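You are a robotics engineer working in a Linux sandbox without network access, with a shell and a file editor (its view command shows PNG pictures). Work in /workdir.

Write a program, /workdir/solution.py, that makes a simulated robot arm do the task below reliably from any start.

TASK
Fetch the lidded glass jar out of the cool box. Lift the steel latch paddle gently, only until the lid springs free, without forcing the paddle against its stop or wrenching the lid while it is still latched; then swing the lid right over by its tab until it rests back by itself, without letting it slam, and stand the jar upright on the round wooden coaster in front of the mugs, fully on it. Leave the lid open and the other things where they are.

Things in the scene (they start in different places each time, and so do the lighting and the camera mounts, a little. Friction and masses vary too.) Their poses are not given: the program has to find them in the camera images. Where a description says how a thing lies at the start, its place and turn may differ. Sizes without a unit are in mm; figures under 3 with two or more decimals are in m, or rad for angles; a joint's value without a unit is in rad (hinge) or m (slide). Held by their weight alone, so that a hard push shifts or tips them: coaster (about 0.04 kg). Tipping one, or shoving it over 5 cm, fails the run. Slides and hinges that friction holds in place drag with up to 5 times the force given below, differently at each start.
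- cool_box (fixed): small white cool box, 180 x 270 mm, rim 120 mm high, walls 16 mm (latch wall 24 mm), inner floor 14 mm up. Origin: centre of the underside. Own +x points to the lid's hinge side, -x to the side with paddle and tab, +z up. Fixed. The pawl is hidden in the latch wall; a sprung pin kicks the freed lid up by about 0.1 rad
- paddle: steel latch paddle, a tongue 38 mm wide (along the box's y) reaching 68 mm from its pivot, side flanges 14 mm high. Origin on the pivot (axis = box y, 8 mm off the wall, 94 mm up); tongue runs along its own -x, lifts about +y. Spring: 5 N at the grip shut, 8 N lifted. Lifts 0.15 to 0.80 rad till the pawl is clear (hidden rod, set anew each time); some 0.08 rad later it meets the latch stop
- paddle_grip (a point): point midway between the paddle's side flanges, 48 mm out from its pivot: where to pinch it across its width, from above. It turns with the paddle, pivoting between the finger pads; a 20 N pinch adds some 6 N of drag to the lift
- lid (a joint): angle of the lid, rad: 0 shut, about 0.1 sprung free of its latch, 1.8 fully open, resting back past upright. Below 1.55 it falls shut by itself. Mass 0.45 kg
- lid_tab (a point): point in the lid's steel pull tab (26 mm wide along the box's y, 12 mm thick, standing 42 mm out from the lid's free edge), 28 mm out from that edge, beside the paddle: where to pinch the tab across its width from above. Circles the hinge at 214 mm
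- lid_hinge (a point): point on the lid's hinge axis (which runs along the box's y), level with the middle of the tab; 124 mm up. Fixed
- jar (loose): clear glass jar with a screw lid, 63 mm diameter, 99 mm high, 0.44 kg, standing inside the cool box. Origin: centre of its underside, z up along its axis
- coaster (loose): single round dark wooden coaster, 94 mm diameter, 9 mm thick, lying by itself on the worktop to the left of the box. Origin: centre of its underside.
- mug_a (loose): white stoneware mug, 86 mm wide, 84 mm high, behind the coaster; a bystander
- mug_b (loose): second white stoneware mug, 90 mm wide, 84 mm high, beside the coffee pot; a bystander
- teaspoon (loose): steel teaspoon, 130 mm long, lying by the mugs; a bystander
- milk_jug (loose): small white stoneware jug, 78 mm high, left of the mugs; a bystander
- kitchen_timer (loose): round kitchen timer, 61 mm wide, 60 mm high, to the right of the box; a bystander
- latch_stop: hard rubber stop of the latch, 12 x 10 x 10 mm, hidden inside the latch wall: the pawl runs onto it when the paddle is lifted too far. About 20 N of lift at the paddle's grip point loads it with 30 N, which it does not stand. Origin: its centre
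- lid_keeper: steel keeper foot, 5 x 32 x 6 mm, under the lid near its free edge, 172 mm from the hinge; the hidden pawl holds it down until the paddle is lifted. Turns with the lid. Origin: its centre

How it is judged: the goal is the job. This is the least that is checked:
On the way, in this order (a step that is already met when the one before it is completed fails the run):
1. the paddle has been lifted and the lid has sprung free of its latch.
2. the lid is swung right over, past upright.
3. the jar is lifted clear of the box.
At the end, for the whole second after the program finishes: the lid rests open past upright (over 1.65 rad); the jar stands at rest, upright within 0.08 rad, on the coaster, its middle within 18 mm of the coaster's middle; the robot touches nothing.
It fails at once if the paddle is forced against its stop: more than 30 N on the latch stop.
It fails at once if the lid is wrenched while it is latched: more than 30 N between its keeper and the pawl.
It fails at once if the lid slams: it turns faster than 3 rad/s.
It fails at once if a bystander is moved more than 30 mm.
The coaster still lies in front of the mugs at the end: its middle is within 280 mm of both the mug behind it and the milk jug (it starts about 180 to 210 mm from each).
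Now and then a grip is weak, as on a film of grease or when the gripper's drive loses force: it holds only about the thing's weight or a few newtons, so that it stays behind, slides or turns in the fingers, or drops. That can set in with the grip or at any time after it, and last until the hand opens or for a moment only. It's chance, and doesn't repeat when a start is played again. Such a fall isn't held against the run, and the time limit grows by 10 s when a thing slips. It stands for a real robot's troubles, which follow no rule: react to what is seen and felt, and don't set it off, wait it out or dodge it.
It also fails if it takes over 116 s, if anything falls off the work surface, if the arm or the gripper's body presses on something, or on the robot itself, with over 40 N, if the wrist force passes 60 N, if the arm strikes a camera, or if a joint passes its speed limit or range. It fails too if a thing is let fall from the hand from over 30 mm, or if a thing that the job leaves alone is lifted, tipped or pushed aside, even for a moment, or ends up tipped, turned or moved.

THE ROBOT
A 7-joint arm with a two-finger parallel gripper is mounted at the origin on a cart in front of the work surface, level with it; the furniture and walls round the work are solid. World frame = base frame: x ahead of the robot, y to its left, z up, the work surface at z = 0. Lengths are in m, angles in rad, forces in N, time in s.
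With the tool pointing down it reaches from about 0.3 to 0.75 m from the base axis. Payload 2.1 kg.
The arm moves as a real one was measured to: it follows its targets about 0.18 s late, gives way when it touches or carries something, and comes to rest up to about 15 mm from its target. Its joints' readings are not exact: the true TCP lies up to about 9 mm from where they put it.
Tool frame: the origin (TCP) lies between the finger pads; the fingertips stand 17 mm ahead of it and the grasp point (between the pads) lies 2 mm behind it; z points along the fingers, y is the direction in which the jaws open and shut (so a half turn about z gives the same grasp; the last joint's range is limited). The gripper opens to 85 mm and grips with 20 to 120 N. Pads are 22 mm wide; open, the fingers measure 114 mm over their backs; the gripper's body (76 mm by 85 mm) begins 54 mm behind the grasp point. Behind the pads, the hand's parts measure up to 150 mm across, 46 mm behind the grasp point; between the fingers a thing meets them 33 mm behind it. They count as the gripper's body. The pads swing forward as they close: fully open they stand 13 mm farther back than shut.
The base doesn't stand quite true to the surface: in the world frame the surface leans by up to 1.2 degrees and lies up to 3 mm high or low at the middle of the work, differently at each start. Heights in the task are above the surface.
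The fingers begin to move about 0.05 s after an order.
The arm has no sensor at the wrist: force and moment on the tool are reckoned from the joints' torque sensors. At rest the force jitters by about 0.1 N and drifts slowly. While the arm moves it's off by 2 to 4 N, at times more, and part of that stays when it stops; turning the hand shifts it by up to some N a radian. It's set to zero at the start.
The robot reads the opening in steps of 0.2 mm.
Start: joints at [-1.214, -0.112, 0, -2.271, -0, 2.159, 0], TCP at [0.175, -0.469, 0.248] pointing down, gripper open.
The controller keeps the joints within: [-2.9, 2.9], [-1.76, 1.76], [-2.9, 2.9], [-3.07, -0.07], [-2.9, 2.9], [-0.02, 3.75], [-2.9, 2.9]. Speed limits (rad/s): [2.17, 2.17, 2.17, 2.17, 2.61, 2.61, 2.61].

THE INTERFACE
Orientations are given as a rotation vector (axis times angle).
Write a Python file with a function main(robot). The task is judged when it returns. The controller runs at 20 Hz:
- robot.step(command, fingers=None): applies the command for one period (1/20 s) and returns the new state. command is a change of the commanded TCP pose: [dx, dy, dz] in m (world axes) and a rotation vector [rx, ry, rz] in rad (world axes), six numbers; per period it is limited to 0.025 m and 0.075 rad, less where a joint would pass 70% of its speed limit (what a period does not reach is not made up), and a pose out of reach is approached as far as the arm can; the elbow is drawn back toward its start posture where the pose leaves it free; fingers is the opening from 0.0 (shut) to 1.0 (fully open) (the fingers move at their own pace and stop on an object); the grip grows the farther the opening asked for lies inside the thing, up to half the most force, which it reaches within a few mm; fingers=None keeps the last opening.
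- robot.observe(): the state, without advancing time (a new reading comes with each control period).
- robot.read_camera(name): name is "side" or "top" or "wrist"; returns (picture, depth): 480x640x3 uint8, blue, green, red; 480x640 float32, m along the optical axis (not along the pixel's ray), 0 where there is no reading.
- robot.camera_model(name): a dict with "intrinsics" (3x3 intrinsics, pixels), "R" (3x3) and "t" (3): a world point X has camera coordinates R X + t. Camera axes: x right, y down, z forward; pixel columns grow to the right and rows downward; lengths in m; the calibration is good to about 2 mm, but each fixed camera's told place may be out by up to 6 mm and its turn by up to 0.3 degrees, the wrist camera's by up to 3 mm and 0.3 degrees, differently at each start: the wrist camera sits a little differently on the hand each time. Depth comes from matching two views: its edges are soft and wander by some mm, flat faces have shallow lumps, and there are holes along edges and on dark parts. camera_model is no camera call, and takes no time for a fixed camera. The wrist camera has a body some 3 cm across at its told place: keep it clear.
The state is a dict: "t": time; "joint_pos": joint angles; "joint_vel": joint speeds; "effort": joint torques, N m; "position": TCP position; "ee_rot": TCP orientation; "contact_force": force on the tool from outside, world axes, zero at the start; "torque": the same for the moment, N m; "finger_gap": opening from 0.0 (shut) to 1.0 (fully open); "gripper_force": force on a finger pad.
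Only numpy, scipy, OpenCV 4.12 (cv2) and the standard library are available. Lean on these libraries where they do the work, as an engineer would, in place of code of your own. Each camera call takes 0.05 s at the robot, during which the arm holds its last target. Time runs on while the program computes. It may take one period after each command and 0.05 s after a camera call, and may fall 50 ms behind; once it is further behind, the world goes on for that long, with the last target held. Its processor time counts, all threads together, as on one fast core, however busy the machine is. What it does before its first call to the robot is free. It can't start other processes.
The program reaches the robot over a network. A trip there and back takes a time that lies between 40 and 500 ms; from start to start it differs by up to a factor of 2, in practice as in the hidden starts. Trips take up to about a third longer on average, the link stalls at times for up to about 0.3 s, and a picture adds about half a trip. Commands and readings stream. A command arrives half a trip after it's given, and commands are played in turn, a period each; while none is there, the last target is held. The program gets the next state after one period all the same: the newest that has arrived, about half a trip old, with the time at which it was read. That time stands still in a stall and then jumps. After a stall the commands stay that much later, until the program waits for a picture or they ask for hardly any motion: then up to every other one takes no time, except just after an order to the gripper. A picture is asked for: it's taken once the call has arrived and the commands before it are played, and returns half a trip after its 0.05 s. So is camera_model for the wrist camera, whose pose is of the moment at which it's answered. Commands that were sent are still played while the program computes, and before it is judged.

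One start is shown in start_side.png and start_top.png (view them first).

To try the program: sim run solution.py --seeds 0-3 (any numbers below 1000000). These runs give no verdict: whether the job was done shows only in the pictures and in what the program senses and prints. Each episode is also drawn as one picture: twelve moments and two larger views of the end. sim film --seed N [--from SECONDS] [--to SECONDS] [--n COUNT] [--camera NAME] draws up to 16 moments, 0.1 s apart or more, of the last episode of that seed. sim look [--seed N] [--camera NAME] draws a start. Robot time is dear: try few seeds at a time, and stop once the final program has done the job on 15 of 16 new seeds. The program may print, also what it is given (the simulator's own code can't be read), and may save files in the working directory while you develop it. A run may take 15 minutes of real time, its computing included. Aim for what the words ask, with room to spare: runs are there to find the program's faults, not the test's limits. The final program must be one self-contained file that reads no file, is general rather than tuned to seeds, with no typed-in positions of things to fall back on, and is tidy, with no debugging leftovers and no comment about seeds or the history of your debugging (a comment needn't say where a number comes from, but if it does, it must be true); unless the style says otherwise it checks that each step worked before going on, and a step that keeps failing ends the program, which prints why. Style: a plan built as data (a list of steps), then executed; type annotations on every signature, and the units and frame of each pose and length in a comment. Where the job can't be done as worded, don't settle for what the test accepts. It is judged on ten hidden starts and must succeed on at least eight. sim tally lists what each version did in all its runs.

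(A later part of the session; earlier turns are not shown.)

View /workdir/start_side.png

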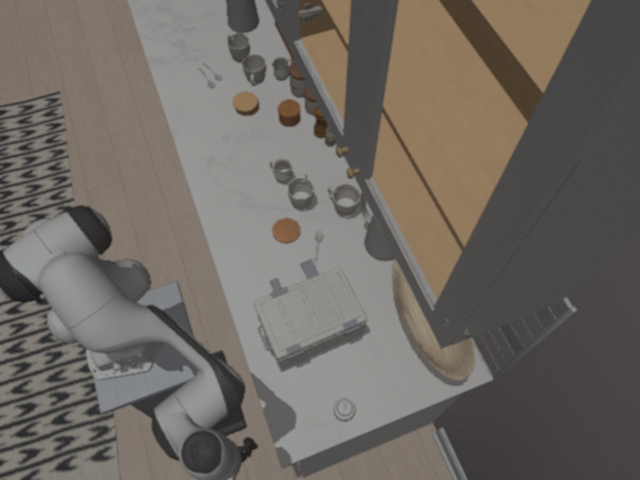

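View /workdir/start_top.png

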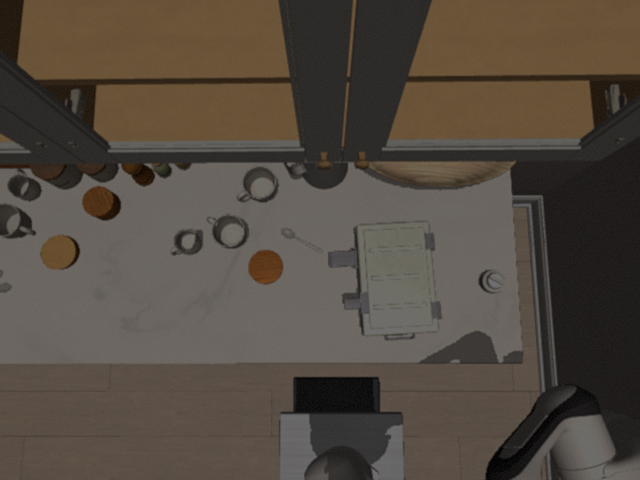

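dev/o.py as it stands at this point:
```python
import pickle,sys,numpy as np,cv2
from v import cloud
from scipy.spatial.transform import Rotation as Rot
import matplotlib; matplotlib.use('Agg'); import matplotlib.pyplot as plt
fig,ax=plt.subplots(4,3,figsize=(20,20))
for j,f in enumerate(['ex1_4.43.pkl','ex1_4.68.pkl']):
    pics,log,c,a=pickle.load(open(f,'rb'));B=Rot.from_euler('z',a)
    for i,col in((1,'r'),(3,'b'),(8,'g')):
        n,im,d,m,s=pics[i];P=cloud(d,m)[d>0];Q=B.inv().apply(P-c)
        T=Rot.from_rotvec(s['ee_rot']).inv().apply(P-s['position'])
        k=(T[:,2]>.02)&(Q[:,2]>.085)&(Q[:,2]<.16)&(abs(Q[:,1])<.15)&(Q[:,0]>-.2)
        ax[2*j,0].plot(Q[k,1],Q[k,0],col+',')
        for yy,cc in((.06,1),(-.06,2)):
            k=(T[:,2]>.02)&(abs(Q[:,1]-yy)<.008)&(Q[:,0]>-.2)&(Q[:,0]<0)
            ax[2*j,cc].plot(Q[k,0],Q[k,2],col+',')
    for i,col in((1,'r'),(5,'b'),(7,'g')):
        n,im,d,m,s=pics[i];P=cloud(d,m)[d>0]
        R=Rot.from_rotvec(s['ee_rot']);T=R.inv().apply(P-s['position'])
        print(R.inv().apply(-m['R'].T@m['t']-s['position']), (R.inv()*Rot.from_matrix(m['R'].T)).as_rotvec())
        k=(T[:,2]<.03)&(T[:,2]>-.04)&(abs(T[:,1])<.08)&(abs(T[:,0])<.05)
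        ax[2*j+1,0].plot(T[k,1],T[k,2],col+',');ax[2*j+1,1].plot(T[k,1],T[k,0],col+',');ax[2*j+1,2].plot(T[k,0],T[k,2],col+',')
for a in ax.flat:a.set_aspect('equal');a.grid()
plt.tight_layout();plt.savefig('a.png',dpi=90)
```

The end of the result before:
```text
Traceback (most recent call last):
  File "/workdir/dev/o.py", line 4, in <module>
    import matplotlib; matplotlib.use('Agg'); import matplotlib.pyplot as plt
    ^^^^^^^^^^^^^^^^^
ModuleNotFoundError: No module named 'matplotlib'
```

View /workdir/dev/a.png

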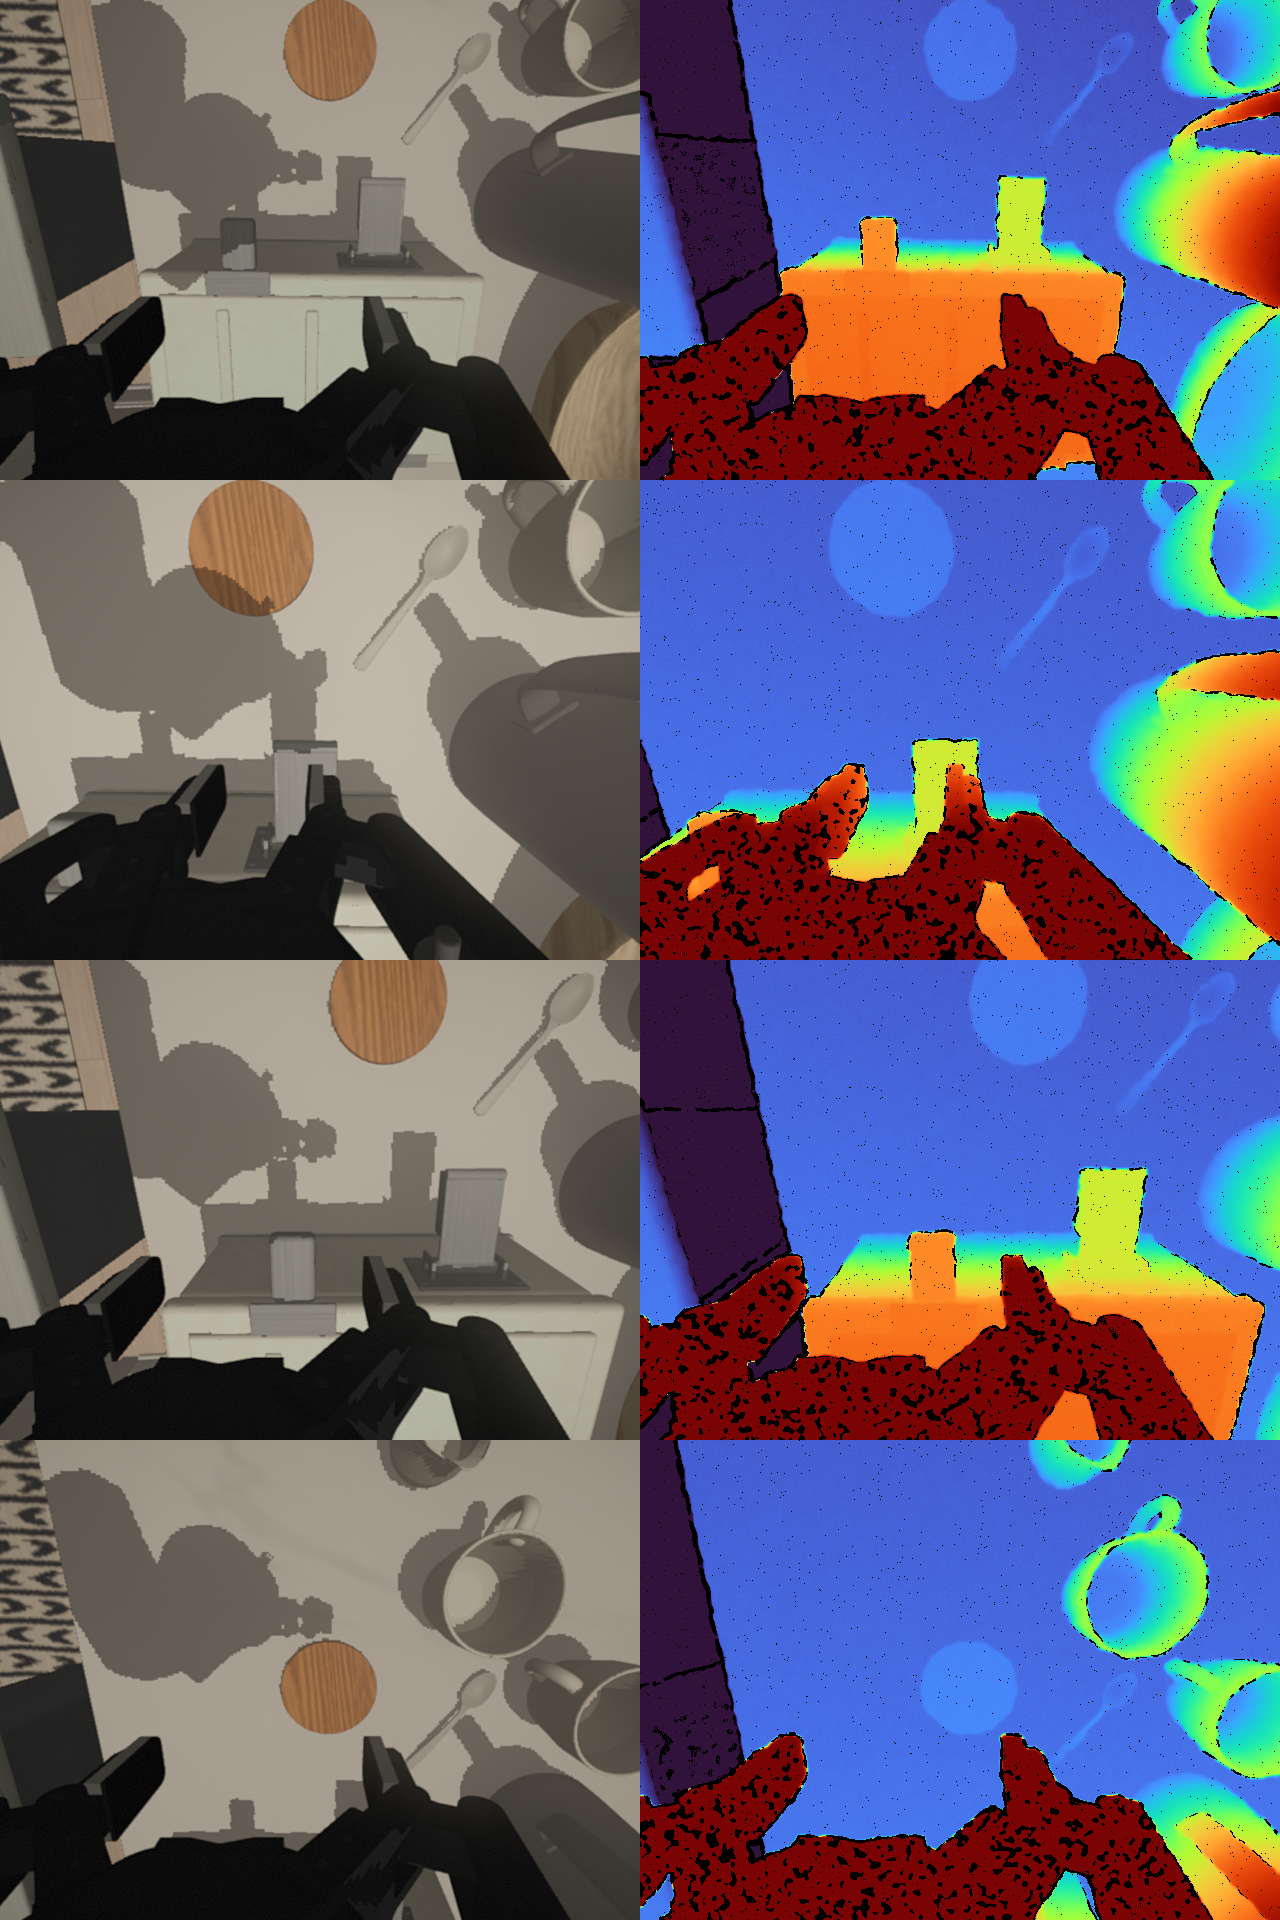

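```bash
cd /workdir/dev; cat > plt.py <<'E'
import numpy as np,cv2
COL={'r':(0,0,255),'b':(255,0,0),'g':(0,160,0),'k':(0,0,0),'m':(255,0,255),'c':(200,200,0)}
class Ax:
    def __init__(s):s.d=[];s.eq=True;s.title=''
    def plot(s,x,y,c):s.d.append((np.asarray(x,float),np.asarray(y,float),c))
    def draw(s,W,H):
        im=np.full((H,W,3),255,np.uint8)
        if not s.d:return im
        X=np.concatenate([d[0] for d in s.d]);Y=np.concatenate([d[1] for d in s.d])
        if not len(X):return im
        sx=(W-60)/(np.ptp(X)+1e-9);sy=(H-40)/(np.ptp(Y)+1e-9)
        if s.eq:sx=sy=min(sx,sy)
        fx=lambda x:np.int32(50+(x-X.min())*sx);fy=lambda y:np.int32(H-25-(y-Y.min())*sy)
        def ticks(a,b,sc):
            st=45/sc;e=10**np.floor(np.log10(st));st=e*min(k for k in(1,2,5,10) if k*e>=st);return np.arange(np.ceil(a/st),b/st)*st
        for t in ticks(X.min(),X.max(),sx):cv2.line(im,(fx(t),0),(fx(t),H),(215,)*3);cv2.putText(im,f'{t:.4g}',(fx(t)-15,H-5),0,.38,(0,0,0))
        for t in ticks(Y.min(),Y.max(),sy):cv2.line(im,(0,fy(t)),(W,fy(t)),(215,)*3);cv2.putText(im,f'{t:.4g}',(2,fy(t)),0,.38,(0,0,0))
        for x,y,c in s.d:
            if c.endswith('-'):cv2.polylines(im,[np.c_[fx(x),fy(y)]],False,COL[c[0]])
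            else:im[fy(y),fx(x)]=COL[c[0]]
        cv2.putText(im,s.title,(60,14),0,.5,(0,0,0))
        return im
def subplots(r,c):return np.array([[Ax() for _ in range(c)] for _ in range(r)])
def save(ax,f,W=600,H=420):cv2.imwrite(f,np.vstack([np.hstack([a.draw(W,H) for a in r]) for r in ax]))
E
sed -i 's/^import matplotlib.*/import plt/; s/^fig,ax=.*/ax=plt.subplots(4,3)/; /^for a in ax.flat/d; s/^plt.tight.*/plt.save(ax,"a.png")/' o.py; python3 o.py
```

View /workdir/dev/a.png

```text
[-0.07072078 -0.02267193 -0.1256694 ] [-0.22010831  0.22023623 -1.5600563 ]
[-0.07072185 -0.02266967 -0.1256646 ] [-0.22010902  0.22021336 -1.56005068]
[-0.07072904 -0.02266874 -0.12566865] [-0.2201058   0.22022833 -1.56006722]
[-0.0707284  -0.02266761 -0.1256738 ] [-0.2201086   0.22024195 -1.56006199]
[-0.07072939 -0.02266466 -0.12566132] [-0.22012465  0.22021916 -1.56008313]
[-0.07071939 -0.0226718  -0.12567325] [-0.22010604  0.22023205 -1.56005055]
```

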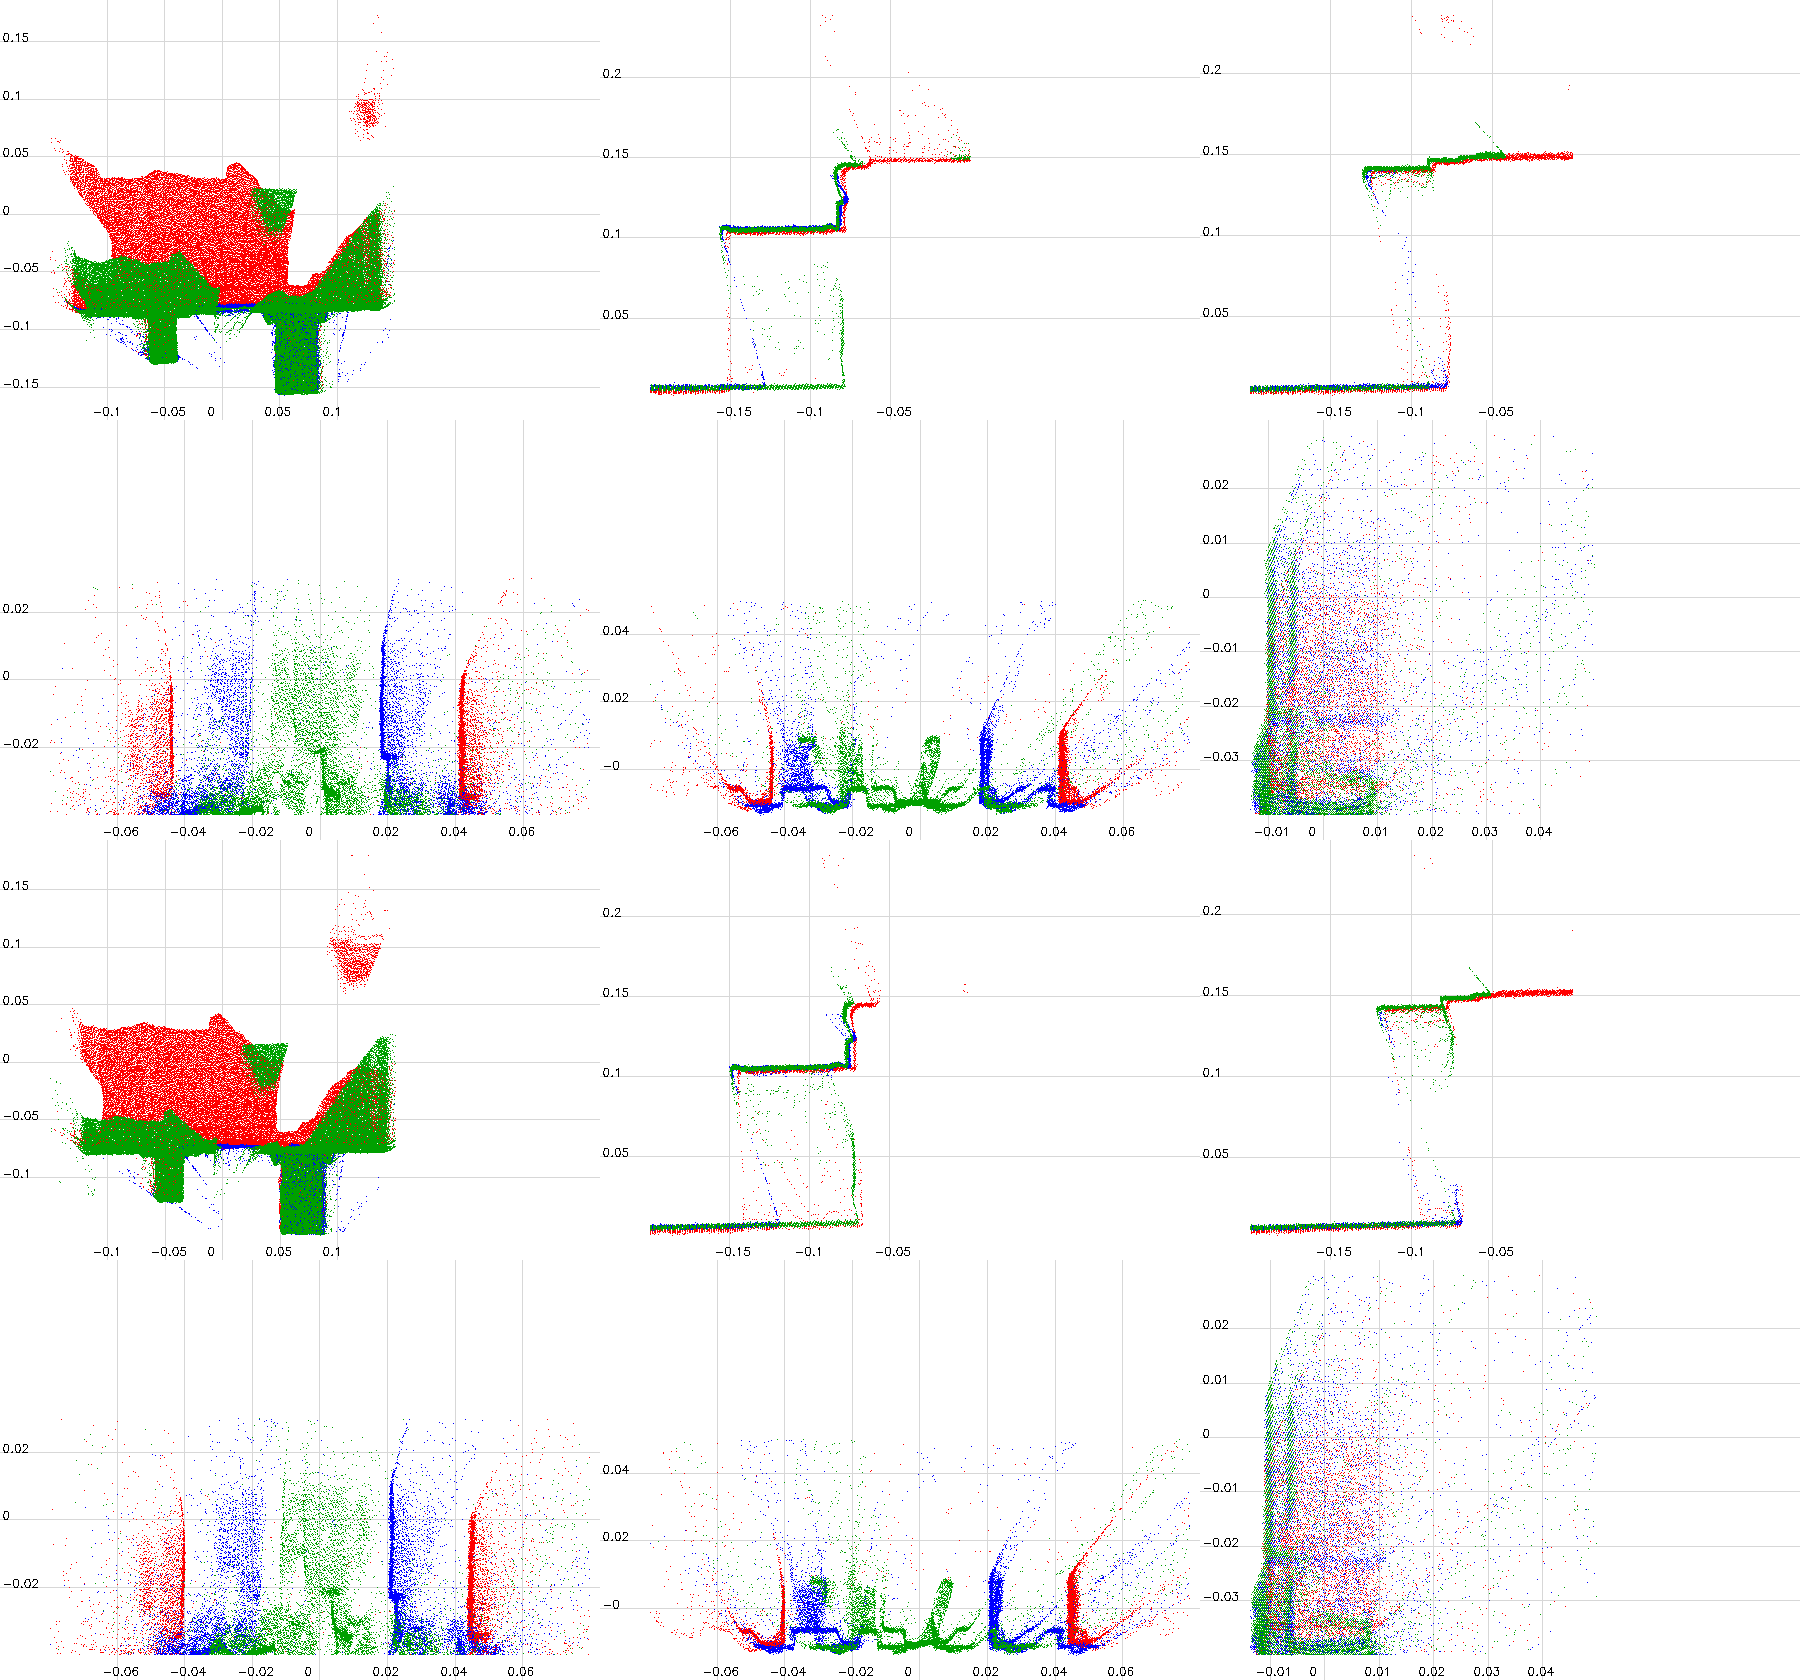

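```bash
cd /workdir; cat > dev/base.py <<'E'
from __future__ import annotations

from dataclasses import dataclass
from typing import Any, Callable

import cv2
import numpy as np
from scipy.optimize import least_squares
from scipy.spatial.transform import Rotation

Array = np.ndarray
PERIOD = 0.05
FULL_OPENING = 0.085
UP = np.array([0.0, 0.0, 1.0])
HAND_DOWN = Rotation.from_euler("x", np.pi)

class StepFailed(Exception):
    pass

@dataclass
class Frame:
    origin: Array
    turn: Rotation
    def world(self, local): return self.origin + np.asarray(local) @ self.turn.as_matrix().T
    def local(self, world): return (world - self.origin) @ self.turn.as_matrix()

class Arm:
    def __init__(self, robot):
        self.robot = robot
        self.state = robot.observe()
        self.target = self.position.copy()
        self.target_turn = self.tool.turn
    @property
    def position(self): return np.asarray(self.state["position"])
    @property
    def tool(self): return Frame(self.position, Rotation.from_rotvec(self.state["ee_rot"]))
    @property
    def gap(self): return self.state["finger_gap"]*FULL_OPENING
    def send(self, target, turn=None, gap=None):
        turn = self.target_turn if turn is None else turn
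        command = np.r_[target-self.target, (turn*self.target_turn.inv()).as_rotvec()]
        self.state = self.robot.step(command, None if gap is None else gap/FULL_OPENING)
        self.target, self.target_turn = np.array(target), turn
    def hold(self, seconds, gap=None):
        for _ in range(round(seconds/PERIOD)): self.send(self.target, gap=gap)
    def glide(self, goal, turn=None, speed=0.25):
        start, start_turn = self.target, self.target_turn
        swing = np.zeros(3) if turn is None else (turn*start_turn.inv()).as_rotvec()
        dist=np.linalg.norm(goal-start)
        seconds = max(dist/speed, np.linalg.norm(swing)/0.6, 2*np.sqrt(dist))
        for u in ease(seconds):
            self.send(start+u*(goal-start), Rotation.from_rotvec(u*swing)*start_turn)
    def rest(self):
        self.robot.camera_model("wrist")
        self.hold(0.15)
        for _ in range(20):
            if np.abs(self.state["joint_vel"]).max()<0.012: break
            self.hold(PERIOD)
    def settle(self, goal, turn, tol=0.0015):
        self.rest()
        for _ in range(4):
            e=goal-self.position; w=turn*self.tool.turn.inv()
            if np.linalg.norm(e)<tol and w.magnitude()<0.015: break
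            self.glide(self.target+e, w*self.target_turn); self.rest()
        print(f"  settle t={self.state['t']:.1f} n={_}", ((self.position-goal)*1e3).round(1), round((turn*self.tool.turn.inv()).magnitude(),3))
    def force(self):
        f=[]
        for _ in range(3): self.hold(PERIOD); f.append(self.state['contact_force'])
        return np.mean(f,0)

def ease(seconds):
    n=max(1,int(np.ceil(seconds/PERIOD)))
    return (1-np.cos(np.pi*np.arange(1,n+1)/n))/2

def back_project(depth,K):
    v,u=np.indices(depth.shape,dtype=np.float32)
    return np.dstack([(u-K[0,2])/K[0,0]*depth,(v-K[1,2])/K[1,1]*depth,depth])

def fit_table(points, yaw=0.0):
    near=points[np.abs(points[:,2])<0.03][::7]
    A=np.c_[near[:,:2],np.ones(len(near))]
    keep=np.ones(len(near),bool)
    for tol in (0.012,0.007,0.004,0.004):
        c=np.linalg.lstsq(A[keep],near[keep,2],rcond=None)[0]
        keep=np.abs(A@c-near[:,2])<tol
    return c

def frame_on(plane, xy, yaw):
    n=np.array([-plane[0],-plane[1],1.]);n/=np.linalg.norm(n)
    lean=Rotation.align_vectors([n],[UP])[0]
    return Frame(np.r_[xy,plane[:2]@xy+plane[2]], lean*Rotation.from_euler("z",yaw))

def within(P,lo,hi): return np.all((P>lo)&(P<hi),axis=-1)
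E
cat > dev/rec.py <<'E'
import pickle as _pk, numpy as _np
class _Rec:
    def __init__(s,r): s.r=r;s.log=[];s.pics=[];s.cum=_np.zeros(3);s.f=1.;s.models={}
    def step(s,c,fingers=None):
        st=s.r.step(c,fingers);s.cum=s.cum+_np.asarray(c)[:3]
        if fingers is not None:s.f=fingers
        s.log.append((st,s.cum,s.f));return st
    def observe(s):return s.r.observe()
    def camera_model(s,n):
        m=s.r.camera_model(n);s.models.setdefault(n,(m,s.r.observe()));return m
    def read_camera(s,n):
        a=s.r.read_camera(n);s.pics.append((n,a[0],a[1],s.r.observe()));return a
_main=main
def main(robot):
    r=_Rec(robot)
    try:_main(r)
    finally:
        tag=abs(int(r.models['top'][0]['t'][1]*1e5))%10000
        print('LOG',tag,'end t',robot.observe()['t'])
        _pk.dump((r.log,r.pics,r.models),open(f'/workdir/dev/log_{tag}.pkl','wb'))
E
cat > dev/ex2_body.py <<'E'
def main(robot):
    arm=Arm(robot)
    def fixed(n):
        im,d=robot.read_camera(n);m=robot.camera_model(n);arm.state=robot.observe()
        return (back_project(d,m['intrinsics'])-m['t'])@m['R'],d>0
    mw=robot.camera_model('wrist');t=arm.tool
    cam=Frame(t.local(-mw['R'].T@mw['t']),t.turn.inv()*Rotation.from_matrix(mw['R'].T))
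    def wrist():
        im,d=robot.read_camera('wrist');arm.state=robot.observe()
        ok=(d>0)&(cv2.morphologyEx(d,cv2.MORPH_GRADIENT,np.ones((3,3)))<0.008)
        return cam.world(back_project(d,mw['intrinsics'])[ok])
    P,ok=fixed('top');S0,okS=fixed('side')
    pl=fit_table(P[ok&(P[...,0]>.3)&(P[...,0]<.75)])
    H=P[...,2]-P[...,:2]@pl[:2]-pl[2]
    k=(ok&(H>.12)&(H<.165)&(P[...,0]<.75)).astype(np.uint8)
    k=cv2.morphologyEx(k,cv2.MORPH_CLOSE,np.ones((3,3)));k=cv2.morphologyEx(k,cv2.MORPH_OPEN,cv2.getStructuringElement(cv2.MORPH_ELLIPSE,(21,21)))
    c,wh,a=cv2.minAreaRect(P[(k>0)&ok][:,:2].astype(np.float32));a=np.radians(a)
    if wh[0]>wh[1]:a+=np.pi/2
    if np.sin(a)>0:a+=np.pi
    box=frame_on(pl,np.array(c),a);R=box.turn*HAND_DOWN;print(c,a,pl)
    box0=box
    lidS=okS&within(box.local(S0),[-.075,-.12,.12],[-.01,.12,.17]);lidT=ok&within(box.local(P),[-.075,-.12,.12],[-.01,.12,.17])
    def rise():
        out=[]
        for n,P0,mk in(('side',S0,lidS),):
            Q,o=fixed(n);z=(Q[...,2]-P0[...,2])[mk&o];z=z[abs(z)<.04];out.append((len(z),round(np.median(z)*1e3,1)))
        return out
    arm.glide(box.world([-.14,0,.22]),R);arm.rest()
    T=wrist()
    pads=T[within(T,[-.008,-.05,-.03],[.008,.05,-.005])]
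    dy=(np.median(pads[pads[:,1]>0,1])+np.median(pads[pads[:,1]<0,1]))/2;print('dy',dy);cam.origin=cam.origin-[0,dy,0];T=T-[0,dy,0]
    W=arm.tool.world(T[T[:,2]>.02]);pl=fit_table(W[W[:,0]>.3]);box=frame_on(pl,np.array(c),a)
    Q=box.local(W);w=Q[within(Q,[-.11,-.11,.02],[-.06,.11,.075])];sl=np.polyfit(w[:,1],w[:,0],1);print('wall',len(w),sl,pl)
    box=frame_on(pl,box.world([sl[1]+.09,0,0])[:2],a-np.arctan(sl[0]));R=box.turn*HAND_DOWN
    def tongue(W,lo,hi):
        Q=box.local(W);q=Q[within(Q,lo,hi)];z=np.median(q[:,2]);q=q[abs(q[:,2]-z)<.005]
        y=np.percentile(q[:,1],[1,99]);r=np.array([np.percentile(q[:,0],.5),y.mean(),z]);print('tongue',len(q),(r*1e3).round(1),np.diff(y));return r
    pad=tongue(W,[-.19,0,.085],[-.11,.13,.11]);tab=tongue(W,[-.16,-.13,.12],[-.105,0,.15])
    g=box.world([pad[0]+.02,pad[1],pad[2]-.007])
    arm.glide(g+[0,0,.045],R);arm.glide(g,R,.1);arm.settle(g,R,.003)
    W=arm.tool.world(wrist());pad=tongue(W,pad+[-.015,-.028,-.01],pad+[.04,.028,.01])
    g=box.world([pad[0]+.02,pad[1],pad[2]-.007]);arm.settle(g,R)
    print('F',arm.force())
    arm.hold(.5,.045)
    for gp in np.arange(.040,.030,-.0005):
        arm.hold(.1,gp);arm.rest();print(round(gp,4),round(arm.gap,4),round(arm.state['gripper_force'],1))
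        if arm.state['gripper_force']>15:break
    F0=arm.force();print('F',F0);p0=box.local(arm.position);trim=arm.target-arm.position;piv=p0+[.048,0,0]
    s=0;th=0
    for i in range(35):
        s+=.002
        tan=np.array([np.sin(th),0,np.cos(th)]);rad=np.array([-np.cos(th),0,np.sin(th)])
        arm.glide(box.world(piv+.048*rad+(s-.048*th)*tan)+trim);arm.hold(.15)
        r=rise();d=box.local(arm.position)-piv;th=np.arctan2(d[2],-d[0]);F=box.turn.inv().apply(arm.state['contact_force']-F0)
        print(f"t={arm.state['t']:.1f} s={s*1e3:.0f} th={th:.3f} r={np.hypot(d[0],d[2])*1e3:.1f} y={d[1]*1e3:.1f} Ft={-F@tan:.1f} Fr={F@rad:.1f} Fy={F[1]:.1f} g={arm.state['gripper_force']:.1f} {arm.gap:.4f}",r)
        if i%4==0:wrist()
        if r[0][1]>7 or -F@tan>22:break
    wrist();fixed('top')
    for u in ease(1.2):
        a_=th*(1-u);arm.send(box.world(piv+.048*np.array([-np.cos(a_),0,np.sin(a_)])+(1-u)*(s-.048*th)*np.array([np.sin(a_),0,np.cos(a_)]))+trim)
    arm.rest();print(box.local(arm.position)-p0,arm.force()-F0);arm.hold(.6,.085);print(rise())
    arm.glide(arm.target+[0,0,.11]);g=box.world([tab[0]+.012,tab[1],.2]);arm.glide(g,R);arm.rest()
    W=arm.tool.world(wrist());t2=tongue(W,tab+[-.015,-.025,-.01],tab+[.03,.025,.04])
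    if t2[2]-tab[2]<.008:return
    g=box.world([t2[0]+.012,t2[1],t2[2]-.007]);arm.glide(g,R,.1);arm.settle(g,R,.003)
    W=arm.tool.world(wrist());t2=tongue(W,t2+[-.015,-.02,-.01],t2+[.03,.02,.01])
    g=box.world([t2[0]+.012,t2[1],t2[2]-.007]);arm.settle(g,R)
    arm.hold(.8,.0235);arm.rest();F0=arm.force();print(arm.gap,arm.state['gripper_force'])
    p0=box.local(arm.position);hinge=np.array([t2[0]+.227,p0[1],.124]);d=p0-hinge;r=np.hypot(d[0],d[2]);a0=np.arctan2(d[2],-d[0]);print(hinge,r,a0)
    trim=arm.target-arm.position
    for i,u in enumerate(ease(5)):
        a_=a0+u*(1.76-a0);arm.send(box.world(hinge+r*np.array([-np.cos(a_),0,np.sin(a_)]))+trim*(1-u))
        if i%6==0:
            d=box.local(arm.position)-hinge;th=np.arctan2(d[2],-d[0]);F=box.turn.inv().apply(arm.state['contact_force']-F0)
            tan=np.array([np.sin(th),0,np.cos(th)]);rad=np.array([-np.cos(th),0,np.sin(th)])
            print(f"th={th:.3f} r={np.hypot(d[0],d[2])*1e3:.1f} y={d[1]*1e3:.1f} Ft={-F@tan:.1f} Fr={F@rad:.1f} Fy={F[1]:.1f} g={arm.state['gripper_force']:.1f} {arm.gap:.4f}")
    arm.rest();d=box.local(arm.position)-hinge;print(np.arctan2(d[2],-d[0]),arm.force()-F0);wrist();arm.hold(.7,.085);wrist()
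    arm.glide(arm.target+[0,0,.04]);arm.glide(box.world([0.0,-.03,.37]));arm.rest();wrist();arm.glide(box.world([0,0,.24]));arm.rest();wrist();fixed('top');fixed('side')
    arm.glide(box.world([0,0,.18]));arm.rest();wrist()
E
cat dev/base.py dev/ex2_body.py dev/rec.py > dev/ex2.py; sim run dev/ex2.py --seeds 0
```

```text
seed 0: stopped at 48.38 s: the program stopped with an error, or used up its computing time (48.38 s, 0.14 s of it while the program computed)
  peaks (forces smoothed over 0.04 s; joint_speed as a share of its limit): {'wrist_N': 15.49, 'joint_speed': 0.47}
  printed:
    Traceback (most recent call last):
      File "/workdir/dev/ex2.py", line 192, in main
        _pk.dump((r.log,r.pics,r.models),open(f'/workdir/dev/log_{tag}.pkl','wb'))
        ~~~~~~~~^^^^^^^^^^^^^^^^^^^^^^^^^^^^^^^^^^^^^^^^^^^^^^^^^^^^^^^^^^^^^^^^^^
    OSError: [Errno 27] File too large
    (0.4961937665939331, -0.18328525125980377) 4.399820687460924 [-0.00099986  0.01108169  0.00059317]
    dy -0.0011022715249797352
    wall 2712 [-0.01046228 -0.07968509] [ 0.00261472 -0.01580184  0.0038703 ]
    tongue 3163 [-165.6   62.    98.5] [0.03361145]
    tongue 1533 [-136.2  -52.7  135.2] [0.0226923]
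      settle t=8.5 n=1 [-0.6 -1.3  1. ] 0.011
    tongue 9221 [-171.6   61.7   99.4] [0.03536034]
      settle t=10.2 n=1 [-0.1  0.6  0.9] 0.004
    F [ 2.80154136 -2.45838021  0.56093478]
    0.04 0.0401 0.0
    0.0395 0.0394 0.0
    0.039 0.039 0.0
    0.0385 0.0385 0.0
    0.038 0.038 1.3
    0.0375 0.0377 11.3
    0.037 0.0374 23.4
    F [ 1.23500482 -2.09744295  2.78367833]
    t=15.2 s=2 th=0.000 r=48.0 y=0.0 Ft=0.1 Fr=-0.2 Fy=-0.3 g=23.6 0.0374 [(1863, np.float64(-0.6))]
    t=16.2 s=4 th=0.001 r=48.0 y=0.1 Ft=0.7 Fr=-0.3 Fy=-0.5 g=23.6 0.0374 [(1863, np.float64(0.8))]
    t=17.0 s=6 th=0.002 r=48.0 y=0.1 Ft=1.8 Fr=-0.4 Fy=-0.4 g=23.6 0.0374 [(1859, np.float64(-0.4))]
    t=17.6 s=8 th=0.003 r=48.0 y=0.1 Ft=2.9 Fr=-0.4 Fy=-0.2 g=23.6 0.0374 [(1861, np.float64(0.5))]
    t=18.3 s=10 th=0.004 r=48.0 y=0.1 Ft=4.2 Fr=-0.4 Fy=0.1 g=23.7 0.0374 [(1864, np.float64(1.0))]
    t=19.4 s=12 th=0.005 r=48.0 y=0.1 Ft=5.8 Fr=-0.3 Fy=0.7 g=23.7 0.0374 [(1858, np.float64(0.7))]
    t=20.0 s=14 th=0.006 r=48.0 y=0.1 Ft=7.2 Fr=-0.1 Fy=1.4 g=23.8 0.0374 [(1855, np.float64(-0.4))]
    t=20.7 s=16 th=0.007 r=48.0 y=0.1 Ft=8.9 Fr=0.1 Fy=2.1 g=23.8 0.0374 [(1860, np.float64(1.4))]
    t=21.4 s=18 th=0.009 r=48.1 y=0.1 Ft=10.1 Fr=0.1 Fy=2.4 g=23.8 0.0374 [(1861, np.float64(0.6))]
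    t=22.4 s=20 th=0.014 r=48.0 y=0.2 Ft=11.4 Fr=0.4 Fy=2.9 g=23.9 0.0374 [(1863, np.float64(-0.2))]
    t=23.1 s=22 th=0.018 r=48.0 y=0.2 Ft=12.4 Fr=0.3 Fy=3.2 g=24.0 0.0374 [(1861, np.float64(0.5))]
    t=23.8 s=24 th=0.023 r=48.0 y=0.2 Ft=13.6 Fr=0.0 Fy=3.5 g=24.0 0.0374 [(1859, np.float64(0.5))]
    t=24.7 s=26 th=0.030 r=48.0 y=0.2 Ft=14.2 Fr=-0.1 Fy=3.8 g=24.1 0.0374 [(1858, np.float64(1.1))]
    t=25.7 s=28 th=0.041 r=48.0 y=0.2 Ft=14.0 Fr=-0.4 Fy=3.5 g=24.2 0.0374 [(1862, np.float64(0.5))]
    t=26.4 s=30 th=0.052 r=48.0 y=0.3 Ft=14.5 Fr=-0.7 Fy=3.0 g=24.4 0.0374 [(1859, np.float64(0.3))]
    t=27.2 s=32 th=0.068 r=48.0 y=0.3 Ft=15.1 Fr=-1.0 Fy=3.1 g=24.5 0.0374 [(1859, np.float64(0.3))]
    t=27.9 s=34 th=0.088 r=48.0 y=0.3 Ft=16.0 Fr=-1.1 Fy=3.0 g=24.6 0.0374 [(1864, np.float64(0.0))]
    t=29.1 s=36 th=0.108 r=48.0 y=0.3 Ft=16.4 Fr=-1.1 Fy=3.2 g=24.6 0.0374 [(1858, np.float64(0.9))]
    t=29.8 s=38 th=0.137 r=48.0 y=0.3 Ft=17.3 Fr=-0.9 Fy=3.5 g=24.7 0.0374 [(1855, np.float64(0.9))]
    t=30.4 s=40 th=0.167 r=48.0 y=0.3 Ft=17.6 Fr=-0.9 Fy=4.0 g=24.6 0.0374 [(1861, np.float64(0.1))]
    t=31.1 s=42 th=0.198 r=48.0 y=0.3 Ft=17.8 Fr=-1.3 Fy=4.0 g=24.5 0.0374 [(1858, np.float64(-0.0))]
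    t=32.3 s=44 th=0.235 r=48.1 y=0.3 Ft=17.7 Fr=-1.3 Fy=4.2 g=24.3 0.0374 [(1857, np.float64(0.4))]
    t=32.9 s=46 th=0.262 r=48.1 y=0.3 Ft=17.0 Fr=-1.4 Fy=3.3 g=24.2 0.0374 [(1860, np.float64(-0.2))]
    t=33.6 s=48 th=0.304 r=48.1 y=0.3 Ft=17.5 Fr=-1.6 Fy=3.2 g=24.1 0.0374 [(1855, np.float64(-0.7))]
    t=34.2 s=50 th=0.337 r=48.1 y=0.3 Ft=17.7 Fr=-1.7 Fy=3.0 g=24.0 0.0374 [(1856, np.float64(0.4))]
    t=35.3 s=52 th=0.372 r=48.2 y=0.3 Ft=17.8 Fr=-2.2 Fy=2.7 g=23.8 0.0374 [(1862, np.float64(1.0))]
    t=35.9 s=54 th=0.408 r=48.2 y=0.3 Ft=17.4 Fr=-2.7 Fy=2.2 g=23.7 0.0374 [(1862, np.float64(0.8))]
    t=36.6 s=56 th=0.441 r=48.2 y=0.3 Ft=17.4 Fr=-2.7 Fy=1.9 g=23.7 0.0374 [(1857, np.float64(0.4))]
    t=37.2 s=58 th=0.474 r=48.3 y=0.3 Ft=17.3 Fr=-3.2 Fy=1.9 g=23.6 0.0374 [(1864, np.float64(-0.1))]
    t=38.2 s=60 th=0.505 r=48.3 y=0.3 Ft=16.9 Fr=-4.0 Fy=2.5 g=23.6 0.0374 [(1859, np.float64(0.8))]
    t=38.9 s=62 th=0.539 r=48.4 y=0.3 Ft=17.3 Fr=-4.0 Fy=2.9 g=23.6 0.0374 [(1854, np.float64(1.0))]
    t=39.6 s=64 th=0.570 r=48.4 y=0.3 Ft=17.9 Fr=-3.4 Fy=2.4 g=23.6 0.0374 [(1861, np.float64(0.1))]
    t=40.3 s=66 th=0.604 r=48.5 y=0.3 Ft=17.8 Fr=-3.7 Fy=2.2 g=23.6 0.0374 [(1863, np.float64(0.8))]
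    t=41.3 s=68 th=0.633 r=48.5 y=0.3 Ft=18.2 Fr=-3.5 Fy=2.3 g=23.7 0.0374 [(1863, np.float64(1.7))]
    t=42.0 s=70 th=0.667 r=48.6 y=0.3 Ft=18.8 Fr=-3.8 Fy=2.4 g=23.8 0.0374 [(1861, np.float64(0.7))]
    [1.72537914e-04 6.37410355e-05 1.61599885e-03] [-3.40712966  0.08960365 -1.70749258]
    [(1858, np.float64(-0.7))]
    tongue 1799 [-137.8  -53.8  135.6] [0.02305752]
    LOG 1213 end t 48.275
seed 0 drawn, picture: /workdir/pics/film_6_0.png
1 run
```

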